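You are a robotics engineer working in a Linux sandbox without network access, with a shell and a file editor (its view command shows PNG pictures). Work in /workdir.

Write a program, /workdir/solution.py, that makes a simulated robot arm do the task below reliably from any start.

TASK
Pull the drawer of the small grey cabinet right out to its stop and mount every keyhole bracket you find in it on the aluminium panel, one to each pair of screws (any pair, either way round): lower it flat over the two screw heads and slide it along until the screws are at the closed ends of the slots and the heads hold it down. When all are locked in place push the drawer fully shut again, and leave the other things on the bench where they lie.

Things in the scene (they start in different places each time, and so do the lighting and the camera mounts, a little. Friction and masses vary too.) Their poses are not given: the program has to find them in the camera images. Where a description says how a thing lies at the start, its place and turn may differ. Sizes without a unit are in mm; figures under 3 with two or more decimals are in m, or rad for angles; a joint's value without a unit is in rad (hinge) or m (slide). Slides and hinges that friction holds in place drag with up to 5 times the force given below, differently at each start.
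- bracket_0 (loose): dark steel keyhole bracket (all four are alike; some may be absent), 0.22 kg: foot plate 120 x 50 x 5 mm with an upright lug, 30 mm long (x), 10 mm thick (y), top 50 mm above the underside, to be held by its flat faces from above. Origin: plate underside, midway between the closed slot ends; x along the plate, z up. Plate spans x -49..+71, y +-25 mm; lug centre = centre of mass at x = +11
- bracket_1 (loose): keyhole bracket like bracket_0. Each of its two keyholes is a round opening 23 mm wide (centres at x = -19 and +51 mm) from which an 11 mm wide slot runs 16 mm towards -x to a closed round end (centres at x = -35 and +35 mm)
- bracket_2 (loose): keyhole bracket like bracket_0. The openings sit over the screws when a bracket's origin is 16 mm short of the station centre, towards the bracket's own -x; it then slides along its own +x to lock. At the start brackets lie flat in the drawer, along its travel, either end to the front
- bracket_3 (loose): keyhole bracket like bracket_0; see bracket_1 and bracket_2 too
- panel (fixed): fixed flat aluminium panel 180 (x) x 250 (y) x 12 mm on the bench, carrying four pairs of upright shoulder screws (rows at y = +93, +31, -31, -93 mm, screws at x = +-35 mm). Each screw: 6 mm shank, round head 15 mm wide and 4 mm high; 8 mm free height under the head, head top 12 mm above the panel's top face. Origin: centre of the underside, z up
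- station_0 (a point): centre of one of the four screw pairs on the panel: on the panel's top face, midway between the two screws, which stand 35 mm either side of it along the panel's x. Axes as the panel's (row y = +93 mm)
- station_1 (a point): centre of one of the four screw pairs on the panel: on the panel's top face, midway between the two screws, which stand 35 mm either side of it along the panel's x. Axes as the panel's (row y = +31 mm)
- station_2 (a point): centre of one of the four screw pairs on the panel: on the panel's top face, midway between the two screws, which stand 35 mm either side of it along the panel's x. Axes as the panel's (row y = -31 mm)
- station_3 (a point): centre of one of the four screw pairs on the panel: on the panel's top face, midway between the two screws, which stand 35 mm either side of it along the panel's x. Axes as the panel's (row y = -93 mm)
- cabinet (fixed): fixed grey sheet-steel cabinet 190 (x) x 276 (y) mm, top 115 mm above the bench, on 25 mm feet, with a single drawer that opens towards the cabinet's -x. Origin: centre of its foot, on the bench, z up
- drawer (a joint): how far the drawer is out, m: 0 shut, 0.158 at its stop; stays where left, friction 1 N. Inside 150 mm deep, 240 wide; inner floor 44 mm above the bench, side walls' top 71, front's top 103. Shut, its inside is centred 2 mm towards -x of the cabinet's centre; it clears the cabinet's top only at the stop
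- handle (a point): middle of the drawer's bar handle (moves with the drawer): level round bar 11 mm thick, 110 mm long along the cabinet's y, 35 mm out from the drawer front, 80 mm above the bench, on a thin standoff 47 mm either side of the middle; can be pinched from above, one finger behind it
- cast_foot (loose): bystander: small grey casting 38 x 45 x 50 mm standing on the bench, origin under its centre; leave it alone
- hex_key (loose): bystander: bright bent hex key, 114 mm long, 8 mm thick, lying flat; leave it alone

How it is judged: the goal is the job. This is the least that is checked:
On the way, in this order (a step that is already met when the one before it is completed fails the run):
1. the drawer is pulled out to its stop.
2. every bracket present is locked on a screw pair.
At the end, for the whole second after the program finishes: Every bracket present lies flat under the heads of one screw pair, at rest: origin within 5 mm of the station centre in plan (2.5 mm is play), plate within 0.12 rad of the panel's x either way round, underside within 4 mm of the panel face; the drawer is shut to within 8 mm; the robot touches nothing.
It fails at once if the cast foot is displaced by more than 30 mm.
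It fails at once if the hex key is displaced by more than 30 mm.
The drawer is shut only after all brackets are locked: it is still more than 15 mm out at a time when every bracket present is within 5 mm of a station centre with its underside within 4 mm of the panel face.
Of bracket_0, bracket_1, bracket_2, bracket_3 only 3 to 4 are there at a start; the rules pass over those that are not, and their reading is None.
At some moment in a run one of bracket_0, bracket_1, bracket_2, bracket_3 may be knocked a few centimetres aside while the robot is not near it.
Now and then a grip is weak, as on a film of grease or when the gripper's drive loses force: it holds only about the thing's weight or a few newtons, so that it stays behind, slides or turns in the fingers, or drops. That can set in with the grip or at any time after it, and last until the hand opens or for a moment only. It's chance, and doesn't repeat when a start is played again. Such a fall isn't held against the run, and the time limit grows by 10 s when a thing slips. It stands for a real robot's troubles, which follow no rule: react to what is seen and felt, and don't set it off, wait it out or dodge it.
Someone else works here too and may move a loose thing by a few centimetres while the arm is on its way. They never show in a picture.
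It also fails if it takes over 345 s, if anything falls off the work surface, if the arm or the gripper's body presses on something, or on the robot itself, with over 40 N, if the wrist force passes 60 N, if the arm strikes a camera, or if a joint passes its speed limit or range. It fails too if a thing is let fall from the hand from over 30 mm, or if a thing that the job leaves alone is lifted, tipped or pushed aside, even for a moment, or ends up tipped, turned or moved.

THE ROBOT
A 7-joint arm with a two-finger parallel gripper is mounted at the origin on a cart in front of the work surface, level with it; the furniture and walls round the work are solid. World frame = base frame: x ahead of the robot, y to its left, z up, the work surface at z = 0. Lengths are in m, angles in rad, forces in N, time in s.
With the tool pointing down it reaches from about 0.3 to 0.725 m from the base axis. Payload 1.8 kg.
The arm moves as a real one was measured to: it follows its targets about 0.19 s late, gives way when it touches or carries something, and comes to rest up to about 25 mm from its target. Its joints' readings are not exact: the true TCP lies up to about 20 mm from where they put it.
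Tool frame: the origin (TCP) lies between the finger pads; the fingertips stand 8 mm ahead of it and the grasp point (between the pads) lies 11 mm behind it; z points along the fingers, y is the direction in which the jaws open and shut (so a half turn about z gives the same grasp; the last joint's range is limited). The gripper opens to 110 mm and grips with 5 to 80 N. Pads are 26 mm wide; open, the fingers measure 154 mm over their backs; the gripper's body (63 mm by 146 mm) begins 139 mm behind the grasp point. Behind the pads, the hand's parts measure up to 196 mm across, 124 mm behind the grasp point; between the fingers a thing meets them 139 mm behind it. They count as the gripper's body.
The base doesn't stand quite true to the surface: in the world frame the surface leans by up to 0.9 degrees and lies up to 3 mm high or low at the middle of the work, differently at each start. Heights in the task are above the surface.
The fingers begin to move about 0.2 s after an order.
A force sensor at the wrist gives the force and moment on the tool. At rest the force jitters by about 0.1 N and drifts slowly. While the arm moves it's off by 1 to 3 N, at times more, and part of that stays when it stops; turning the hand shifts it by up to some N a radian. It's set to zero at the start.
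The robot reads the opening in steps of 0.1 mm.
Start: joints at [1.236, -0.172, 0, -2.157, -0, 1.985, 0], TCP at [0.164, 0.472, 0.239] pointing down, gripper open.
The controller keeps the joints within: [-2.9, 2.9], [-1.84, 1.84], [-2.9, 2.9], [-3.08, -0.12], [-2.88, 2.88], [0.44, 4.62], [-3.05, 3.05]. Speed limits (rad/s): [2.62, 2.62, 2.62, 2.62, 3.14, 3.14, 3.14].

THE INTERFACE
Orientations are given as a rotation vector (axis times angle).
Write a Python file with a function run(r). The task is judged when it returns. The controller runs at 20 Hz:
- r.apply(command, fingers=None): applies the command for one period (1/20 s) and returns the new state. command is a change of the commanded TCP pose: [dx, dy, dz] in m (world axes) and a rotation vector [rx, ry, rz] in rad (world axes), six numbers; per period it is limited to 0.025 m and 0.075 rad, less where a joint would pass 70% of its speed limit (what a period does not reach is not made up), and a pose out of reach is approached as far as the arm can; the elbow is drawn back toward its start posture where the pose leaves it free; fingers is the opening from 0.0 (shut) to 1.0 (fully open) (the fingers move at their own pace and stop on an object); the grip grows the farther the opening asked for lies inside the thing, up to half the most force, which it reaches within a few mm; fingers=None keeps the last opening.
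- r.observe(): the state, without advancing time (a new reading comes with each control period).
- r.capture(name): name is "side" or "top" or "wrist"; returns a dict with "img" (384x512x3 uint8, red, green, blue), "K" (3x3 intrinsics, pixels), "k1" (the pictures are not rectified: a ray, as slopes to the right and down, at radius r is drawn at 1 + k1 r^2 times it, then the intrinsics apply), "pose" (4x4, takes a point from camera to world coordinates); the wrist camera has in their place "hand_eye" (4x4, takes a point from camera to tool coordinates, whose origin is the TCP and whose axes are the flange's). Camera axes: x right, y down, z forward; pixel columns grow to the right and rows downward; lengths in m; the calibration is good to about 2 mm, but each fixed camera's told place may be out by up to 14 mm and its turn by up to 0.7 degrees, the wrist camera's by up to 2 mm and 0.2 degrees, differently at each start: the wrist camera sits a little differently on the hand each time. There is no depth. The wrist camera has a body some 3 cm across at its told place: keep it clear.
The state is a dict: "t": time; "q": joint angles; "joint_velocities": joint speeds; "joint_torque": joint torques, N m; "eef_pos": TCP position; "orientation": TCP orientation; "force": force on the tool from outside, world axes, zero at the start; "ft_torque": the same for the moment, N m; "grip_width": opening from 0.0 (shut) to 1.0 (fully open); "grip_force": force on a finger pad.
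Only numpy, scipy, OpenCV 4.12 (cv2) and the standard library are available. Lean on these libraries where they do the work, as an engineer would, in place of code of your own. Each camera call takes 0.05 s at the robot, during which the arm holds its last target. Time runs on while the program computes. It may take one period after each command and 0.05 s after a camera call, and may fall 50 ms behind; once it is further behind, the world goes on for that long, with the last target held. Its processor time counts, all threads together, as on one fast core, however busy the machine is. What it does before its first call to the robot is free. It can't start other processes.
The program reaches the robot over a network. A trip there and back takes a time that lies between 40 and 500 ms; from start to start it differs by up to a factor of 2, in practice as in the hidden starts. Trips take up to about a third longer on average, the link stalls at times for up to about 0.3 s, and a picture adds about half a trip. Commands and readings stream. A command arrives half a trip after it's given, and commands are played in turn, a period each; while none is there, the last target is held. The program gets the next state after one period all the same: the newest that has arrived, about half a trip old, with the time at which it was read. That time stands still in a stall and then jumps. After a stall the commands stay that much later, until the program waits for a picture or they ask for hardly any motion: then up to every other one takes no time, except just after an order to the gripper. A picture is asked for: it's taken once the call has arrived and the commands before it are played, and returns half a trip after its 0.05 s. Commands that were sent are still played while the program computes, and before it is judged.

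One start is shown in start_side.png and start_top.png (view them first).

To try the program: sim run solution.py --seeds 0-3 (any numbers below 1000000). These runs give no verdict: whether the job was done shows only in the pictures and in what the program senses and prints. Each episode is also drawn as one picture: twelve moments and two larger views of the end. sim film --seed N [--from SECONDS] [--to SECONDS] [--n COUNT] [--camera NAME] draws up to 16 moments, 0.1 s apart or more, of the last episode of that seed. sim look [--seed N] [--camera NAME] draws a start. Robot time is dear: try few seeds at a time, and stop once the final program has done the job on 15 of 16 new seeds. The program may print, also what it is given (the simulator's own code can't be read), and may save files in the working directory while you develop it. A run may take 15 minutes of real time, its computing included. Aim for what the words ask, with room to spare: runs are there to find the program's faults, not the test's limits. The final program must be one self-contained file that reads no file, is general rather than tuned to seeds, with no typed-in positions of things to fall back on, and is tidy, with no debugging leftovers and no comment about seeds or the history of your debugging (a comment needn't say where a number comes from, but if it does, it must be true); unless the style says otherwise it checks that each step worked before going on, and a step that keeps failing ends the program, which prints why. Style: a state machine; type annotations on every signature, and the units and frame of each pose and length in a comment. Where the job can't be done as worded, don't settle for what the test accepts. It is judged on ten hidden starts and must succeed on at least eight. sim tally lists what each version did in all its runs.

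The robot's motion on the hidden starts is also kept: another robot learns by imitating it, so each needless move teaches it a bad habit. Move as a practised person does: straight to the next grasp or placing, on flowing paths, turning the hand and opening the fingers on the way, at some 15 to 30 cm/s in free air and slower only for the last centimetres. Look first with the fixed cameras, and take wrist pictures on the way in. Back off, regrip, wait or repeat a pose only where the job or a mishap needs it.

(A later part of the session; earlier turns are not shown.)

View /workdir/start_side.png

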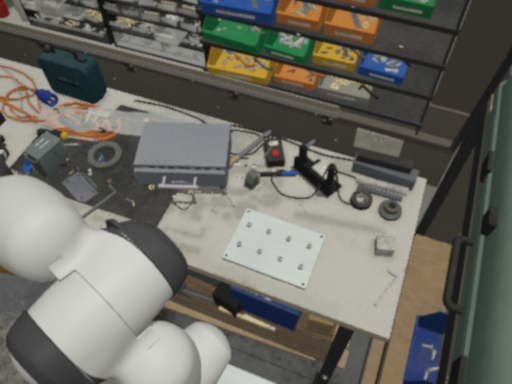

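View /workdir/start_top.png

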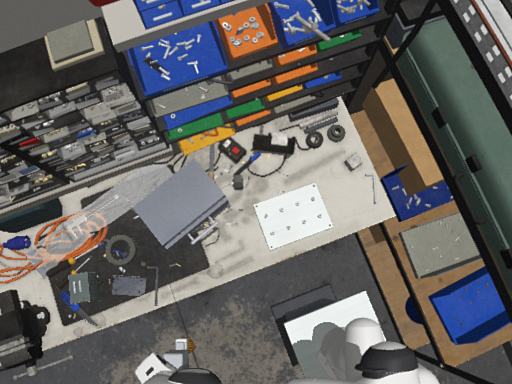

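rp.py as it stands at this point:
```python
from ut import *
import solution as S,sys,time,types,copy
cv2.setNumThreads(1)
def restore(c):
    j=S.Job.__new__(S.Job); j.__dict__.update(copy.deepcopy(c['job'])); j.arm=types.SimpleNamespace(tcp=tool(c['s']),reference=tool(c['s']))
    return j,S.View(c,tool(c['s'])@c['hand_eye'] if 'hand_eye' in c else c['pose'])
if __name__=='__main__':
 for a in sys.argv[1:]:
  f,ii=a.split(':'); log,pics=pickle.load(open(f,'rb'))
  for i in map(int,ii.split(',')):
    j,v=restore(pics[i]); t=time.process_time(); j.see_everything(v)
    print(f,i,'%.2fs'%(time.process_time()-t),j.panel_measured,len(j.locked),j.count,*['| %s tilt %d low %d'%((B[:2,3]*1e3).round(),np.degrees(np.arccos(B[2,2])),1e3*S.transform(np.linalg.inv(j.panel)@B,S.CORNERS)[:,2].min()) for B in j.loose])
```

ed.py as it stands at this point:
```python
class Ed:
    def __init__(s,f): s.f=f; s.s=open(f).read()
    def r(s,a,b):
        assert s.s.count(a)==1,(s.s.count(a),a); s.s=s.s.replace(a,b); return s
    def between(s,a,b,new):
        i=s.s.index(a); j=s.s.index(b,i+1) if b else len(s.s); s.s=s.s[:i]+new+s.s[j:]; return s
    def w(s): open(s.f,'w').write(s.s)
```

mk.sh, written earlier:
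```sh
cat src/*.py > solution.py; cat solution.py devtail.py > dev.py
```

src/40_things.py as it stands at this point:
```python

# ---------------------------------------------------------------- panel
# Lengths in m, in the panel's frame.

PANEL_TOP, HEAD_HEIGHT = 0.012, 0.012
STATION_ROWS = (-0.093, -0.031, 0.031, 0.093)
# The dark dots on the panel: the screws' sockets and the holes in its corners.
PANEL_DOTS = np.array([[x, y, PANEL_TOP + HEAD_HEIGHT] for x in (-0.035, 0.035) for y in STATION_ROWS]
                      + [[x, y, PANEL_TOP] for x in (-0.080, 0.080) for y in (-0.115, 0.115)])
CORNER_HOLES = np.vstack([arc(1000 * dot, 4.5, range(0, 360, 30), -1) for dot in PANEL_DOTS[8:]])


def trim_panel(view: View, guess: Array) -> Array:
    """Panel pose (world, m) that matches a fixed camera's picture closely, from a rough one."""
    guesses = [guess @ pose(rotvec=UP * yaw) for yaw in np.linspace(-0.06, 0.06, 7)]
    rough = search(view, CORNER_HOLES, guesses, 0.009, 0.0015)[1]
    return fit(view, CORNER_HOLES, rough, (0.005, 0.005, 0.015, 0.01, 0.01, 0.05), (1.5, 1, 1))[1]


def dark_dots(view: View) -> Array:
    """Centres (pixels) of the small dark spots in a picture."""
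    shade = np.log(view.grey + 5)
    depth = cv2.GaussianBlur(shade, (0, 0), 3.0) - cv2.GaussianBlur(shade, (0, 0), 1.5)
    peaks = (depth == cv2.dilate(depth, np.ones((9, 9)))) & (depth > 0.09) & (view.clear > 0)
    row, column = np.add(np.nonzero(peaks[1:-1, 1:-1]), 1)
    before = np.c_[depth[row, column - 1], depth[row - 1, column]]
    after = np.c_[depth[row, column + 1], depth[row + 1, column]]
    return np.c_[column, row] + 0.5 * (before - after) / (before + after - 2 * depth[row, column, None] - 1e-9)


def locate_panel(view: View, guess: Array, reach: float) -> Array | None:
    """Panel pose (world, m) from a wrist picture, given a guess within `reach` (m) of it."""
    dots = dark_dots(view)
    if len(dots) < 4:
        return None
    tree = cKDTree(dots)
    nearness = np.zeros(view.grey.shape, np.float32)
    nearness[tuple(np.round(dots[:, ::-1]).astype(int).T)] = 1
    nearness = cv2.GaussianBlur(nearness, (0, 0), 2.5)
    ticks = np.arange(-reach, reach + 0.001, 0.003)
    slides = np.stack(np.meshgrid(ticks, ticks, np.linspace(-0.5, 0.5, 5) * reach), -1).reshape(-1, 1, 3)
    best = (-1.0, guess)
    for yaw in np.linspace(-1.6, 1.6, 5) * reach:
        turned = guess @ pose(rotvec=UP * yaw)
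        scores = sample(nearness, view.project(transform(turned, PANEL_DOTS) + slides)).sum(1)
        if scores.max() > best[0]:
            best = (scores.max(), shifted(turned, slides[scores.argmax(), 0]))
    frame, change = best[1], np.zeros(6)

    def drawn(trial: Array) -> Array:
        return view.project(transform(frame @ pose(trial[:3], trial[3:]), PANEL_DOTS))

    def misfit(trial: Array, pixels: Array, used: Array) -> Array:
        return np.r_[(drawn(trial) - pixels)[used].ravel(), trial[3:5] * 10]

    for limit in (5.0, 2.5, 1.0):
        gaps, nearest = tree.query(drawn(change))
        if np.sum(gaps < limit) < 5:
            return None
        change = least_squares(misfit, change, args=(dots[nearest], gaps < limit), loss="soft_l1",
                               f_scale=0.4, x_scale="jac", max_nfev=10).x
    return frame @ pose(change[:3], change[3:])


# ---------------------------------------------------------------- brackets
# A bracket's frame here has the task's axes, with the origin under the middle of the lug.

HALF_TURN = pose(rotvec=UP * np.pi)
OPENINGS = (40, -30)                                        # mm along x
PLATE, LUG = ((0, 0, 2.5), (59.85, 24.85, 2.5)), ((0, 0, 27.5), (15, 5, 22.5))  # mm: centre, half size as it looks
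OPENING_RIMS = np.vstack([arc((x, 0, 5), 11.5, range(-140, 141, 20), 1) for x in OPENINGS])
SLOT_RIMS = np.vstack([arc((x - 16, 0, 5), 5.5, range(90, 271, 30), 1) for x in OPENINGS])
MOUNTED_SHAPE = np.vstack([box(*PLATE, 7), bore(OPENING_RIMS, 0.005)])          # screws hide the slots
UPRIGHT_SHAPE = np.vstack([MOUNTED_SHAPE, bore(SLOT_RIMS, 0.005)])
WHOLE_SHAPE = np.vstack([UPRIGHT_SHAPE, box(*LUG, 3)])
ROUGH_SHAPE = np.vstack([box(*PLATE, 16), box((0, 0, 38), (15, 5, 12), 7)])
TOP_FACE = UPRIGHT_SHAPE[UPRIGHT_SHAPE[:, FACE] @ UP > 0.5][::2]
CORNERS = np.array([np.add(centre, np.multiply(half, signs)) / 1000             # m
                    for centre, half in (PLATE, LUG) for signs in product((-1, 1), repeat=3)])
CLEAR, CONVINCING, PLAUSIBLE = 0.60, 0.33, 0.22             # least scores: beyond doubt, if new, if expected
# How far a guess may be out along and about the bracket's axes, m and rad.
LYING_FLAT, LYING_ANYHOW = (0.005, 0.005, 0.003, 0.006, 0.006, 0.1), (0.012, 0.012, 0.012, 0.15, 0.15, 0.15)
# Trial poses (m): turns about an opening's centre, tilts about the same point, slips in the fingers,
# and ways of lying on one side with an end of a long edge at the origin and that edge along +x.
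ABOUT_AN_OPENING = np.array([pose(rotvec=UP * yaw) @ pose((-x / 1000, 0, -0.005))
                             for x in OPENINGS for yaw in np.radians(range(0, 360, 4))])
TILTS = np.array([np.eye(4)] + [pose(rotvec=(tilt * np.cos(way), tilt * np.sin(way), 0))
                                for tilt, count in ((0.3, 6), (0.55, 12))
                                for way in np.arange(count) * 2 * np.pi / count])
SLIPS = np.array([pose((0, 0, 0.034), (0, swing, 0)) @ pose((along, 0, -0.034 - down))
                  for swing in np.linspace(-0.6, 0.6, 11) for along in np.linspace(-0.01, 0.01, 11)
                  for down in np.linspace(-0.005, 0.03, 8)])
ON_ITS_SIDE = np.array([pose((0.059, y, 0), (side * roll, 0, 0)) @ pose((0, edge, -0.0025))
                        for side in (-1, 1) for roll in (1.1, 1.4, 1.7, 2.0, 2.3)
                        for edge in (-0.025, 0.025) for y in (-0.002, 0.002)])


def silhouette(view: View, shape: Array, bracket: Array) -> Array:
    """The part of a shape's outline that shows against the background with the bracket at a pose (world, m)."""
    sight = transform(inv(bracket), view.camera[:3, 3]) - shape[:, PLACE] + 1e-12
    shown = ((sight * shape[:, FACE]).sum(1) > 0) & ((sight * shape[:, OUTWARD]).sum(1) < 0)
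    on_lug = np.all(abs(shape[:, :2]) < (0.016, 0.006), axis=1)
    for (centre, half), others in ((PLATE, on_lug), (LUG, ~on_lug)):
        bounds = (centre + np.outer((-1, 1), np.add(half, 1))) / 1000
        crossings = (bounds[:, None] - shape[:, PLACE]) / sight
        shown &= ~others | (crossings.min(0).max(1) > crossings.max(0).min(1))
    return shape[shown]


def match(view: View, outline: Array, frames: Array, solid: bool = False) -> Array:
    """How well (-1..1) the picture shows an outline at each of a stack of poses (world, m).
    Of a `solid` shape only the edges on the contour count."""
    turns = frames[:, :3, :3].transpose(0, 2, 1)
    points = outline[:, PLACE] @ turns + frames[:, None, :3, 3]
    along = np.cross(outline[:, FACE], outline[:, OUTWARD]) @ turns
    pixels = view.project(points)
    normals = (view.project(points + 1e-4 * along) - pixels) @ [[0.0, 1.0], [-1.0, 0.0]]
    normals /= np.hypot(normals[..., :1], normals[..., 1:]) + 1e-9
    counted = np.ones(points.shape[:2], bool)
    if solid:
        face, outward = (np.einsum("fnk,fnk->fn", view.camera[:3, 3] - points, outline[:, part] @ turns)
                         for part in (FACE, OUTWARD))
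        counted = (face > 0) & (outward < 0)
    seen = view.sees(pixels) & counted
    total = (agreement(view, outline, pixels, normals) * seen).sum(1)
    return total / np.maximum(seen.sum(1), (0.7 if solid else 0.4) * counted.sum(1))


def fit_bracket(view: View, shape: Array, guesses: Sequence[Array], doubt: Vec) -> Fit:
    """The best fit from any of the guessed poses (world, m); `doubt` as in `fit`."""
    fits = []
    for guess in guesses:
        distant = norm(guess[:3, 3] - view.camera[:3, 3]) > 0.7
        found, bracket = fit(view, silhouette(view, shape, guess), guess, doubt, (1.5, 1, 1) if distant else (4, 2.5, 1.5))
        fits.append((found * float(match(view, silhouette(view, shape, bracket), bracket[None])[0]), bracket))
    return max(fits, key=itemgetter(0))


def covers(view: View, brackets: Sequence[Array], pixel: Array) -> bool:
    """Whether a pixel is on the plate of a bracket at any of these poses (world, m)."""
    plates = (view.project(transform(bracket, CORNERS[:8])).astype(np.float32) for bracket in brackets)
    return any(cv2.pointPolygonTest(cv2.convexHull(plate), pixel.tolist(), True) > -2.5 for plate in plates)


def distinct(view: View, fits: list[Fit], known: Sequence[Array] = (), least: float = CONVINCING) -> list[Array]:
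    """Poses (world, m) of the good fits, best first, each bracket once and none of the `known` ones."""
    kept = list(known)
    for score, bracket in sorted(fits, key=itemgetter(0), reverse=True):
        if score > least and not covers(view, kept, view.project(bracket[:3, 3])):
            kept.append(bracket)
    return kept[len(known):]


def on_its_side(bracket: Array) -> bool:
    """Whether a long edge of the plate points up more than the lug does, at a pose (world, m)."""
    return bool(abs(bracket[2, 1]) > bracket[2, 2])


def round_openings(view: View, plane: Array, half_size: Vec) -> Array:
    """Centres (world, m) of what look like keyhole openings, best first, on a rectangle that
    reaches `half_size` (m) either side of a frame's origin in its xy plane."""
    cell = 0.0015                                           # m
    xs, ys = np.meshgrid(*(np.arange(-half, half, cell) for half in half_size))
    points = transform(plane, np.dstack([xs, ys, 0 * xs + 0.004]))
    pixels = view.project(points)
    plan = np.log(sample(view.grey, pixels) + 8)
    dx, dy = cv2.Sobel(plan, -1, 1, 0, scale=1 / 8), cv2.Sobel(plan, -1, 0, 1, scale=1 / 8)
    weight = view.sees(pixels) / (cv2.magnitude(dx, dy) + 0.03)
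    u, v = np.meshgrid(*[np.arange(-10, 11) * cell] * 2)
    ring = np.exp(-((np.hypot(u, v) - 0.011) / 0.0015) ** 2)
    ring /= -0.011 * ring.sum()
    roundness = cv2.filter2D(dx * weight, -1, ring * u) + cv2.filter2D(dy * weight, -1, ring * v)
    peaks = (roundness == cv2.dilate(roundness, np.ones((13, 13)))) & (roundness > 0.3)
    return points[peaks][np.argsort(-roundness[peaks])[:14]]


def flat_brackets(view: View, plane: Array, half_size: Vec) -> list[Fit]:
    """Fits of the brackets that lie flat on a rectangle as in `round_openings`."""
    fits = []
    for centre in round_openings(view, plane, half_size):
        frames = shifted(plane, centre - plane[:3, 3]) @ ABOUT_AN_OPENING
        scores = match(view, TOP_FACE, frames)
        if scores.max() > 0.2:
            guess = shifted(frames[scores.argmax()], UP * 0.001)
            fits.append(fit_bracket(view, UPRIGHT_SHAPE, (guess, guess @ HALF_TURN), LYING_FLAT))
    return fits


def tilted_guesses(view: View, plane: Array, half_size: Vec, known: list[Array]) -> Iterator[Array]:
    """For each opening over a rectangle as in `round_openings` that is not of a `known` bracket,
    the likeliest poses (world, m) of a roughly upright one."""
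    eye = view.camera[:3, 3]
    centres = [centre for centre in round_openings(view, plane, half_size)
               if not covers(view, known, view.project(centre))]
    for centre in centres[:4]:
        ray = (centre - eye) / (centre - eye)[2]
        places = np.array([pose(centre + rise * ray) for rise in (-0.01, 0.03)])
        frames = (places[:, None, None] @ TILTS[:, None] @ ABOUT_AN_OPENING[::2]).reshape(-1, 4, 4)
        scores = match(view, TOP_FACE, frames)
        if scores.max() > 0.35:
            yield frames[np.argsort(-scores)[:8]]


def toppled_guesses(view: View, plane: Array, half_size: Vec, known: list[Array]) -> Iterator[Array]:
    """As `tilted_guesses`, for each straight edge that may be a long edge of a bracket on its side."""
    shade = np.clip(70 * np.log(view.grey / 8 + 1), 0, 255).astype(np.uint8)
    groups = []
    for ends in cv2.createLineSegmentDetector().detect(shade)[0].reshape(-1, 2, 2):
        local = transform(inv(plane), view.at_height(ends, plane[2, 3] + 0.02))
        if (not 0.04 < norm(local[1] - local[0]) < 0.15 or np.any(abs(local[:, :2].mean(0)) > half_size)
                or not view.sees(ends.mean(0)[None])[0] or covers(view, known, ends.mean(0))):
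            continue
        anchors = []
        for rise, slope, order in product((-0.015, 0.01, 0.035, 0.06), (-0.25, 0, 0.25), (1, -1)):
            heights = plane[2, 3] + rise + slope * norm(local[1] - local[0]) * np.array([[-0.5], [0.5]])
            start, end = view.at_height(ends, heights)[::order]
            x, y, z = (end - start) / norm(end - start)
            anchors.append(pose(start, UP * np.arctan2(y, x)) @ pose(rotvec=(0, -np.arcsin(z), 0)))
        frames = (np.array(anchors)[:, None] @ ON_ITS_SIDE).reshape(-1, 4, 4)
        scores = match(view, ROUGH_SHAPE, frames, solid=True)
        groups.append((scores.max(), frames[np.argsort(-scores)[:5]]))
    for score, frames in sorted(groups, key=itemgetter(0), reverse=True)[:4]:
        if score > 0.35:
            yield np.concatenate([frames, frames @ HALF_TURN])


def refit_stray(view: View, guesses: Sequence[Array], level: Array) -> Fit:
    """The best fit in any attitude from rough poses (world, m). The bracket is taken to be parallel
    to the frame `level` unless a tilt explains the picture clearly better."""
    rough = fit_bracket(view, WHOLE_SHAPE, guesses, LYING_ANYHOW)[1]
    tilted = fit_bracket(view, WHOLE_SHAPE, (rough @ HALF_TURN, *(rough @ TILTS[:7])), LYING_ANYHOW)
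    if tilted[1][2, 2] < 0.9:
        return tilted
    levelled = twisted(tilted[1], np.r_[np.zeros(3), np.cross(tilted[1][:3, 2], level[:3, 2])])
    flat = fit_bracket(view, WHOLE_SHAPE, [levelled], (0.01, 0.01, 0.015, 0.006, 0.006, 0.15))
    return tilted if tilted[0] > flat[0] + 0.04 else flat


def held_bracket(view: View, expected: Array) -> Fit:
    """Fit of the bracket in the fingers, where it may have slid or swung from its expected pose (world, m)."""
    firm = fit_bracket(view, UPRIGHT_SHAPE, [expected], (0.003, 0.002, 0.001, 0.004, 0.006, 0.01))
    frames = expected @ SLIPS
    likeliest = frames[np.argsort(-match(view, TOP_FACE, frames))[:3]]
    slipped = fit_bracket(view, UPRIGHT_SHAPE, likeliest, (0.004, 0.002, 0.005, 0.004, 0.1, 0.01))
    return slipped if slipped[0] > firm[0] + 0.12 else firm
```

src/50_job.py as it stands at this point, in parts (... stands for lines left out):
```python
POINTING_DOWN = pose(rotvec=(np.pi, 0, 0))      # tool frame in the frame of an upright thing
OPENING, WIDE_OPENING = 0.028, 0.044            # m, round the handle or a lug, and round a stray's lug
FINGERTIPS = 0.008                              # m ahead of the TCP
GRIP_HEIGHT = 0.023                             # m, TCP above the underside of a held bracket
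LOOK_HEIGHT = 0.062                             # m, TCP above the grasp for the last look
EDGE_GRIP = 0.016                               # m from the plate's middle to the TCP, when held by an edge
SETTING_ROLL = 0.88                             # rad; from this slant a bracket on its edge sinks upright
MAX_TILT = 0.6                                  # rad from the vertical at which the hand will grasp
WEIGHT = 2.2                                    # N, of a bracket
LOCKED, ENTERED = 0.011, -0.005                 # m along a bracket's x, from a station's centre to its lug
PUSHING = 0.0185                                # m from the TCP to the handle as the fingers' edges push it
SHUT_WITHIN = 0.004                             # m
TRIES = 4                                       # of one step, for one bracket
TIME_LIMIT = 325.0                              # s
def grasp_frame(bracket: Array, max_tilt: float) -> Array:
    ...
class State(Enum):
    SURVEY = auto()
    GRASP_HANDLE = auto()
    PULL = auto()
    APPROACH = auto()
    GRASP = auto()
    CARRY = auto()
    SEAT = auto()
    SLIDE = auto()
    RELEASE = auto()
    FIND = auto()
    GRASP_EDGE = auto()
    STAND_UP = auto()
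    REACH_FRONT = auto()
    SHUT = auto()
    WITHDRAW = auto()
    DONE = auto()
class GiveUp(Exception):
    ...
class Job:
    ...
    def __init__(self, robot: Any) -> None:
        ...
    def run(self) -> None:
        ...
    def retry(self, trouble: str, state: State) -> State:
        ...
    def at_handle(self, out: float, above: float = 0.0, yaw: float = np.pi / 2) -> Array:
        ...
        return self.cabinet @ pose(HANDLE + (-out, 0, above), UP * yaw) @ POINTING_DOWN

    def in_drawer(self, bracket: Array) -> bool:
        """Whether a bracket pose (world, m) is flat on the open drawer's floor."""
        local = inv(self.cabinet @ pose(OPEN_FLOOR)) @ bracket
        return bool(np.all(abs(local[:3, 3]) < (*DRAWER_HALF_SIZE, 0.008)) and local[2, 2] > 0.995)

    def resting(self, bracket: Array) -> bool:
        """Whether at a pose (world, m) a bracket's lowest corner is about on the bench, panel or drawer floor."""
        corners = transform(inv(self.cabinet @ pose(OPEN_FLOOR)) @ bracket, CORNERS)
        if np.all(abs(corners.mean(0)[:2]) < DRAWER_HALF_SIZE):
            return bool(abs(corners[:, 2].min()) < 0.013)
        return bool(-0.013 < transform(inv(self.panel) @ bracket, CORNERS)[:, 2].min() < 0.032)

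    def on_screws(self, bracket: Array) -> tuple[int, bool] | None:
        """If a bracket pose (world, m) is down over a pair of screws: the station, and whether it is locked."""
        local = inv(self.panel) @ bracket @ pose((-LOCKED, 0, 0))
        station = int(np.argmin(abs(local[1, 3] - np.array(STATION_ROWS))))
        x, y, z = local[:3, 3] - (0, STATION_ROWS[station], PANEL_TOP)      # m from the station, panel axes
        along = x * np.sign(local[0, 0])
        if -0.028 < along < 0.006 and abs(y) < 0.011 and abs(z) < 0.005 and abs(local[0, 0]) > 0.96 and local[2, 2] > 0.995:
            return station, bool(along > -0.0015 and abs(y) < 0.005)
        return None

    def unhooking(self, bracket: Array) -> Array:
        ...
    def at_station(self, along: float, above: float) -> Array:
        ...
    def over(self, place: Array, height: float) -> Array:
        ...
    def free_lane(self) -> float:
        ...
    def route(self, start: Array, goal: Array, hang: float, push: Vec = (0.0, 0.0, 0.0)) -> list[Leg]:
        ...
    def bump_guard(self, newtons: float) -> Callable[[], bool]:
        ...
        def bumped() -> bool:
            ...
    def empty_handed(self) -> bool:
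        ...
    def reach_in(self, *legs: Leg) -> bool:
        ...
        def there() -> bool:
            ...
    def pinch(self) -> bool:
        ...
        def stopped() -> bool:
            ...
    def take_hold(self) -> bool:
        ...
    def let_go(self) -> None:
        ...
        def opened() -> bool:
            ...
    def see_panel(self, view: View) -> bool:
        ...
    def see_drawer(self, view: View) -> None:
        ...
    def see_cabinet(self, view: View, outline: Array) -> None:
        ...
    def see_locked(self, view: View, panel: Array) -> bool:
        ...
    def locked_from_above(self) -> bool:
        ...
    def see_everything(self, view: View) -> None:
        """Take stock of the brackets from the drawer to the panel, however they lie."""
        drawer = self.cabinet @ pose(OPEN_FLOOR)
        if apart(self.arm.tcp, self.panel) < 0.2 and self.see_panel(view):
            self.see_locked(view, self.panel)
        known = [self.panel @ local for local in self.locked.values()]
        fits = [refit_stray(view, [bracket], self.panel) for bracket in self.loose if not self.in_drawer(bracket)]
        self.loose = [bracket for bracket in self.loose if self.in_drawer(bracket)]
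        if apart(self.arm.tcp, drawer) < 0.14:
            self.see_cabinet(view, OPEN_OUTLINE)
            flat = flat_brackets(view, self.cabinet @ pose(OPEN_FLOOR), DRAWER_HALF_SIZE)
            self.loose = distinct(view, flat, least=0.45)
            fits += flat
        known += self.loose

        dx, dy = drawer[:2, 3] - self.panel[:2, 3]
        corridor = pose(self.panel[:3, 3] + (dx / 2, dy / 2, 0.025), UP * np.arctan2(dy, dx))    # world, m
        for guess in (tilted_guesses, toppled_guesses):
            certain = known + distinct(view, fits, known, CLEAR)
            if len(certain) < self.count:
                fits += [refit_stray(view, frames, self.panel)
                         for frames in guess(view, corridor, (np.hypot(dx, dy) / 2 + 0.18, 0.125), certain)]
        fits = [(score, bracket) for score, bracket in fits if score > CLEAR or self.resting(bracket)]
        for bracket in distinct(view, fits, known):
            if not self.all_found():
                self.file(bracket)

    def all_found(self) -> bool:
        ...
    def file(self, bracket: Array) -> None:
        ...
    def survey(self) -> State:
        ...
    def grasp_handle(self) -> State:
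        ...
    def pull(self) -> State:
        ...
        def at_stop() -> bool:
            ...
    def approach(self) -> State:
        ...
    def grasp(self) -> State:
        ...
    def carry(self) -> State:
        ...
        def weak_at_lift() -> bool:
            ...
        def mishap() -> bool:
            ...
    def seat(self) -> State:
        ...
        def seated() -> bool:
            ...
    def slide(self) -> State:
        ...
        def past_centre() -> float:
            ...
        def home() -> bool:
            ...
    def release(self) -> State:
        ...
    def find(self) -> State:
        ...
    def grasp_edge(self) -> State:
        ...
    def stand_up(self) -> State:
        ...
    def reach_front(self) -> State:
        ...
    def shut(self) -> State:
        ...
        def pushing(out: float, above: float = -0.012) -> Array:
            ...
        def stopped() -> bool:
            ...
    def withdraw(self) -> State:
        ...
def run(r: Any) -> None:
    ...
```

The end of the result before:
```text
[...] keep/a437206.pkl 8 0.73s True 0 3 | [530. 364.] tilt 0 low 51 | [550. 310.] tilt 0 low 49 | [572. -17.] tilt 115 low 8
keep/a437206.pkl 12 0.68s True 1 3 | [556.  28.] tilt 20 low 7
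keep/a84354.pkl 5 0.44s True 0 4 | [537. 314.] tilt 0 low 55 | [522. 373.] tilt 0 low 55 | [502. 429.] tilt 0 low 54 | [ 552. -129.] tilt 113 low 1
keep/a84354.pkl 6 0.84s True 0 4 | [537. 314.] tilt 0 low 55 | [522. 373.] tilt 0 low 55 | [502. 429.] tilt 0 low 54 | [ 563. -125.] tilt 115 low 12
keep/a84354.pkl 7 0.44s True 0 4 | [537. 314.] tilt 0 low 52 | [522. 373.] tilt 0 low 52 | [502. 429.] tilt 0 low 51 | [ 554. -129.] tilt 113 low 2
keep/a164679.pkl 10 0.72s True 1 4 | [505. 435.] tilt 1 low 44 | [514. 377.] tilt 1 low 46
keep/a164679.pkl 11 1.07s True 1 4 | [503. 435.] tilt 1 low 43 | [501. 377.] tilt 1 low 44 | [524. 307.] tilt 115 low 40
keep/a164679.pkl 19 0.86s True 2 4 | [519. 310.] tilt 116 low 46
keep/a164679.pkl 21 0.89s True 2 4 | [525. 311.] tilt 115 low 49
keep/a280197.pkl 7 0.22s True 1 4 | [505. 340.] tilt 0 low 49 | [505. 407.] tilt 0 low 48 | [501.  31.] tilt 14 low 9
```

```bash
cd /workdir; cat > a9.py <<'E'
from rp import *
ims=[]
for f,ii in (('keep/a437206.pkl',(5,6,8)),('keep/a84354.pkl',(5,6,7))):
  log,pics=pickle.load(open(f,'rb'))
  for i in ii:
    j,v=restore(pics[i]); p0=j.panel; j.see_everything(v); B=j.loose[-1]; C=S.transform(np.linalg.inv(j.panel)@B,S.CORNERS)
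    print(i,p0[:3,3],j.panel[:3,3],S.rotvec_of(j.panel),B[:3,3],np.sort(C[:,2]*1e3)[:6].round(1),np.linalg.norm(fk(pics[i]['s']['q'],.34)[1][:3]@pics[i]['s']['joint_velocities']))
    u=v.project(B[:3,3]).astype(int)
    if i!=6: ims.append(overlay(S,v,[(S.silhouette(v,S.WHOLE_SHAPE,B),B),(S.PANEL_DOTS,j.panel)],6,(u[0]-45,u[1]-75,u[0]+45,u[1]+70),1.3))
save('o.png',np.hstack(ims))
E
python3 a9.py
```

View /workdir/o.png

```text
5 [ 0.555  -0.0291  0.0125] [ 0.554  -0.0372  0.0113] [-0.0223 -0.0033 -0.1304] [ 0.5703 -0.0181  0.0399] [3.5 3.7 3.9 5.1 5.7 7.1] 0.002534124872442483
6 [ 0.554  -0.0372  0.0113] [ 0.554  -0.0372  0.0113] [-0.0223 -0.0033 -0.1304] [ 0.5769 -0.0148  0.0497] [13.6 14.5 14.9 15.1 15.5 16.4] 0.0016280426539826618
8 [ 0.554  -0.0372  0.0113] [ 0.5559 -0.0346  0.0117] [-0.0185 -0.0097 -0.1314] [ 0.5723 -0.0171  0.0454] [ 8.8  8.8  9.   9.2 11.1 11.3] 0.0023586000976355977
5 [ 0.5849 -0.1036  0.0112] [ 0.5819 -0.1153  0.0044] [-0.0102 -0.0146 -0.2125] [ 0.5524 -0.1294  0.0311] [1.2 2.  2.5 3.2 3.3 5.2] 0.0031148738119416435
6 [ 0.5819 -0.1153  0.0044] [ 0.5819 -0.1153  0.0044] [-0.0102 -0.0146 -0.2125] [ 0.5632 -0.1253  0.0437] [12.9 12.9 15.  15.1 17.2 17.3] 0.0013729368925540014
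7 [ 0.5819 -0.1153  0.0044] [ 0.5841 -0.1133  0.0061] [-0.0073 -0.0137 -0.2102] [ 0.5536 -0.1286  0.034 ] [2.6 3.1 3.5 4.1 4.7 6.2] 0.005166575005308283
```

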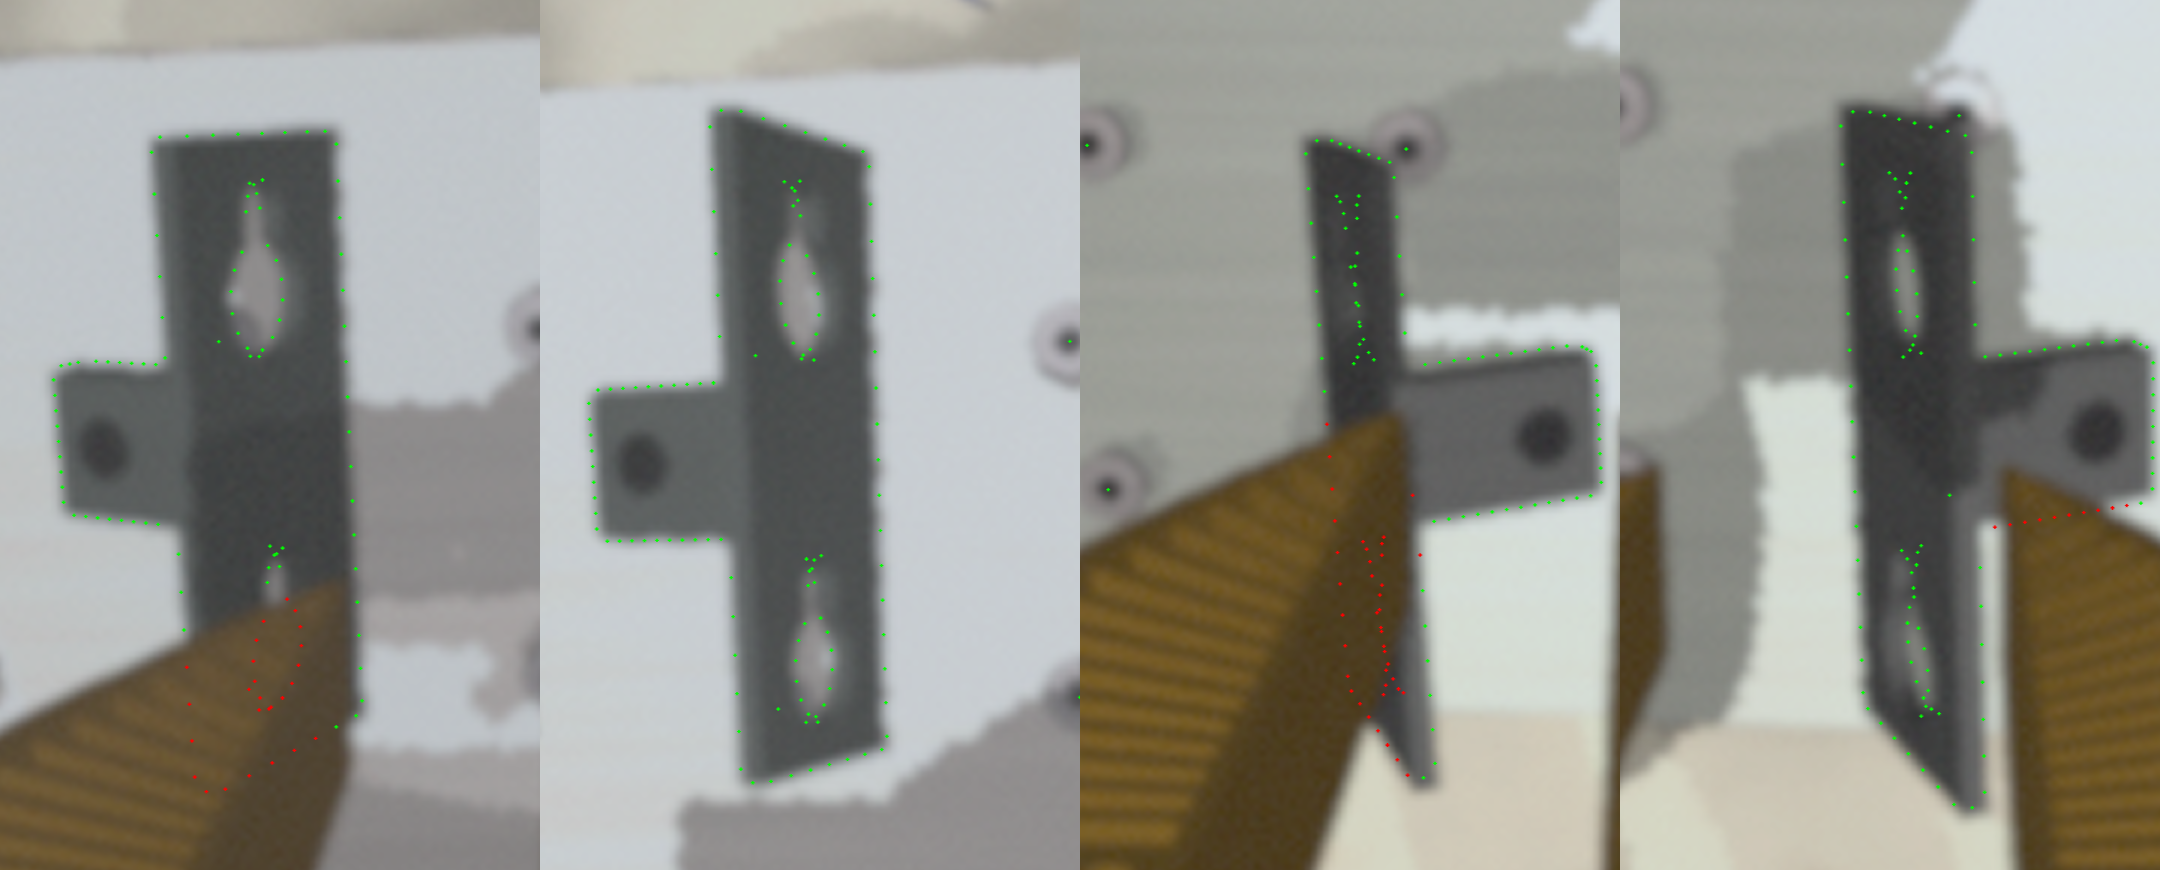

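```bash
cd /workdir; python3 - <<'E'
from ed import *
e=Ed('src/40_things.py')
e.r("((0, 0, 27.5), (15, 5, 22.5))","((0, 0, 27.4), (14.7, 4.7, 22.4))").r("box(*LUG, 3)","box(*LUG, 4)")
e.r("    return shape[shown]","""    # Seen at a slant, a part of each hole's rim is hidden by the hole's far wall.
    slant = 0.005 * sight[:, :2] / sight[:, 2:]             # m that the line of sight moves across the plate
    chord = 0.023 * abs((slant * (shape[:, FACE] + shape[:, OUTWARD])[:, :2]).sum(1))
    on_rim = np.all(abs(shape[:, :2]) < (0.055, 0.02), axis=1) & ~on_lug
    return shape[shown & ~(on_rim & (chord < (slant ** 2).sum(1)))]""")
e.w()
e=Ed('src/50_job.py')
e.between("    def resting(","    def on_screws(",'''    def gap_under(self, bracket: Array) -> float:
        """How far (m) a bracket at a pose (world, m) is above the drawer's floor, the panel or the bench."""
        corners = transform(inv(self.cabinet @ pose(OPEN_FLOOR)) @ bracket, CORNERS)
        if np.all(abs(corners.mean(0)[:2]) < DRAWER_HALF_SIZE):
            return float(corners[:, 2].min())
        corners = transform(inv(self.panel) @ bracket, CORNERS)
        return float(np.min(corners[:, 2] - PANEL_TOP * np.all(abs(corners[:, :2]) < (0.088, 0.123), axis=1)))

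''')
e.r('''        fits = [(score, bracket) for score, bracket in fits if score > CLEAR or self.resting(bracket)]
        for bracket in distinct(view, fits, known):
            if not self.all_found():
                self.file(bracket)
''','''        fits = [(score, bracket) for score, bracket in fits if score > CLEAR or abs(self.gap_under(bracket)) < 0.017]
        for bracket in distinct(view, fits, known):
            if not self.all_found():
                # Its distance is the least certain: it cannot be sunk into what it lies on.
                sight = view.camera[:3, 3] - bracket[:3, 3]
                self.file(shifted(bracket, sight / sight[2] * np.clip(-self.gap_under(bracket), 0, 0.017)))
''')
e.w()
E
sh mk.sh; OMP_NUM_THREADS=1 python3 rp.py keep/a437206.pkl:5,8 keep/a84354.pkl:5,7 keep/a164679.pkl:10,11,19,21;  time sim run drop.py --seeds 4,5,7
```

```text
keep/a437206.pkl 5 0.83s True 0 3 | [547. 307.] tilt 0 low 51 | [528. 361.] tilt 0 low 51 | [571. -20.] tilt 115 low 11
keep/a437206.pkl 8 0.84s True 0 3 | [530. 364.] tilt 0 low 51 | [550. 310.] tilt 0 low 49 | [572. -17.] tilt 114 low 11
keep/a84354.pkl 5 0.49s True 0 4 | [537. 314.] tilt 0 low 55 | [522. 373.] tilt 0 low 55 | [502. 429.] tilt 0 low 54 | [ 555. -132.] tilt 112 low 11
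keep/a84354.pkl 7 0.48s True 0 4 | [537. 314.] tilt 0 low 52 | [522. 373.] tilt 0 low 52 | [502. 429.] tilt 0 low 51 | [ 557. -130.] tilt 113 low 11
keep/a164679.pkl 10 0.79s True 1 4 | [505. 435.] tilt 1 low 44 | [514. 377.] tilt 1 low 46
keep/a164679.pkl 11 1.11s True 1 4 | [503. 434.] tilt 1 low 44 | [501. 377.] tilt 1 low 44 | [525. 307.] tilt 115 low 45
keep/a164679.pkl 19 0.93s True 2 4 | [520. 308.] tilt 115 low 53
keep/a164679.pkl 21 0.93s True 2 4 | [525. 311.] tilt 115 low 52 | [452. 242.] tilt 97 low 13
seed 4: ran (82.33 s, 1.84 s of it while the program computed)
  peaks (forces smoothed over 0.04 s; joint_speed as a share of its limit): {'wrist_N': 23.16, 'joint_speed': 0.48}
  printed:
    8.8 pull drawn 156.7 loose 3 cab moved [22.3 -3.1 12.5 -7.3 10.7  4.4]
       inject 34 pic 5
    15.2 s: the bracket slipped out of the fingers
    25.7 s: a bracket had toppled and was stood up
    29.4 s: the grip went weak
    35.4 st 1 held 0.77 [ 3.1 -1.5  1.1] 0.00 pan [-2.9  1.8 -1.3] at heads [-0.7  1.2] low 1.2 home True [ 2.4 -0.1 -1.7]
       inject 35 pic 10
    43.1 s: the bracket slipped out of the fingers
    48.7 st 2 pan [0. 0. 0.] at heads [1.8 0.8] low 35.6 home True [ 2.2  0.  -0.1]
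       inject 27 pic 14
    54.9 s: the bracket slipped out of the fingers
    61.3 s: the bracket caught on something
    62.5 s: the bracket caught on something
    69.0 s: the bracket is not locked
    69.0 st 3 held 0.79 [ 0.1 -1.4  0.1] 0.00 pan [-0.6  2.2  0.2] at heads [-2.   2.2] low 3.6 home False [-8.8 -0.6  1.9]
    73.7 st 3 home True [ 2.2 -1.4 -0.2]
          locked 1:[ 1.5 -1.  -0.9] 2:[ 1.4  0.3 -1.5] 3:[ 1.7  0.5 -2.2] loose 0 of 3
    80.2 shut drawn -1.0 loose 0
          locked 1:[ 1.  -0.6 -1.2] 2:[ 2.2  0.7 -2.1] 3:[ 0.4  1.1 -2.7] loose 0 of 3
    done: 3 brackets locked, drawer shut
    data/run_437206.pkl
seed 5: ran (43.12 s, 6.47 s of it while the program computed)
  peaks (forces smoothed over 0.04 s; joint_speed as a share of its limit): {'wrist_N': 11.56, 'joint_speed': 0.42}
  printed:
    7.6 pull drawn 158.4 loose 4 cab moved [ 15.3  -5.2  10.7   6.3 -12.2  42.9]
       inject 35 pic 5
    14.1 s: the bracket slipped out of the fingers
    19.3 s: the fingers did not get hold of the toppled bracket
    23.2 s: the bracket slipped out of the fingers
    29.2 s: the bracket slipped out of the fingers
    35.4 s: the bracket slipped out of the fingers
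    GAVE UP the bracket slipped out of the fingers
    data/run_84354.pkl
seed 7: ran (85.66 s, 3.74 s of it while the program computed)
  peaks (forces smoothed over 0.04 s; joint_speed as a share of its limit): {'wrist_N': 14.02, 'joint_speed': 0.53}; upsets: ['bracket_1 knocked at 31.2 s']
  printed:
    7.4 pull drawn 157.1 loose 4 cab moved [ 12.5 -10.4  17.1   4.5  -6.7  36.9]
       inject 44 pic 5
    14.9 s: the bracket slipped out of the fingers
    23.0 st 0 pan [0. 0. 0.] at heads [-2.  -0.5] low 43.3 held 0.74 [ 0.5 -1.7 -1.4] -0.00 pan [-1.5  2.6 -1.6] at heads [-1.2  1.1] low 2.2 home True [1.2 1.  1.4]
       inject 16 pic 10
    29.0 s: the bracket slipped out of the fingers
    40.7 s: a bracket had toppled and was stood up
    49.4 st 1 held 0.82 [-3.1  2.1  0.4] -0.01 pan [-5.2 -4.6 -2.3] at heads [0.2 0.8] low 3.7 home True [ 1.4  1.8 -1.3]
       inject 19 pic 15
    55.5 s: the bracket slipped out of the fingers
    65.6 st 2 held 0.79 [ 1.2 -2.1 -0.1] -0.00 pan [-3.3 -2.1 -1.7] at heads [-0.7  0.4] low 1.7 home True [ 2.4  0.5 -0.7]
       inject 17 pic 19
    70.8 s: the grip went weak
    77.3 st 3 held 0.77 [-2.   2.  -0.2] 0.00 pan [1.9 2.4 1. ] at heads [-1.5 -0.1] low 1.0 home True [ 1.8  0.1 -0.7]
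          locked 0:[ 1.7 -2.5 -1. ] 1:[ 1.3  1.6 -0.7] 2:[ 1.5 -1.8 -0.4] 3:[ 1.3  0.4 -1.2] loose 0 of 4
    83.6 shut drawn -2.0 loose 0
          locked 0:[ 1.7 -1.6 -1.6] 1:[ 1.   1.6 -1.4] 2:[ 1.8 -1.4 -0.8] 3:[ 1.2  0.3 -1.9] loose 0 of 4
    done: 4 brackets locked, drawer shut
    data/run_164679.pkl
seed 4 drawn, picture: /workdir/pics/film_26_4.png
seed 5 drawn, picture: /workdir/pics/film_26_5.png
seed 7 drawn, picture: /workdir/pics/film_26_7.png
3 run

real	2m23.472s
user	0m0.028s
sys	0m0.011s
```

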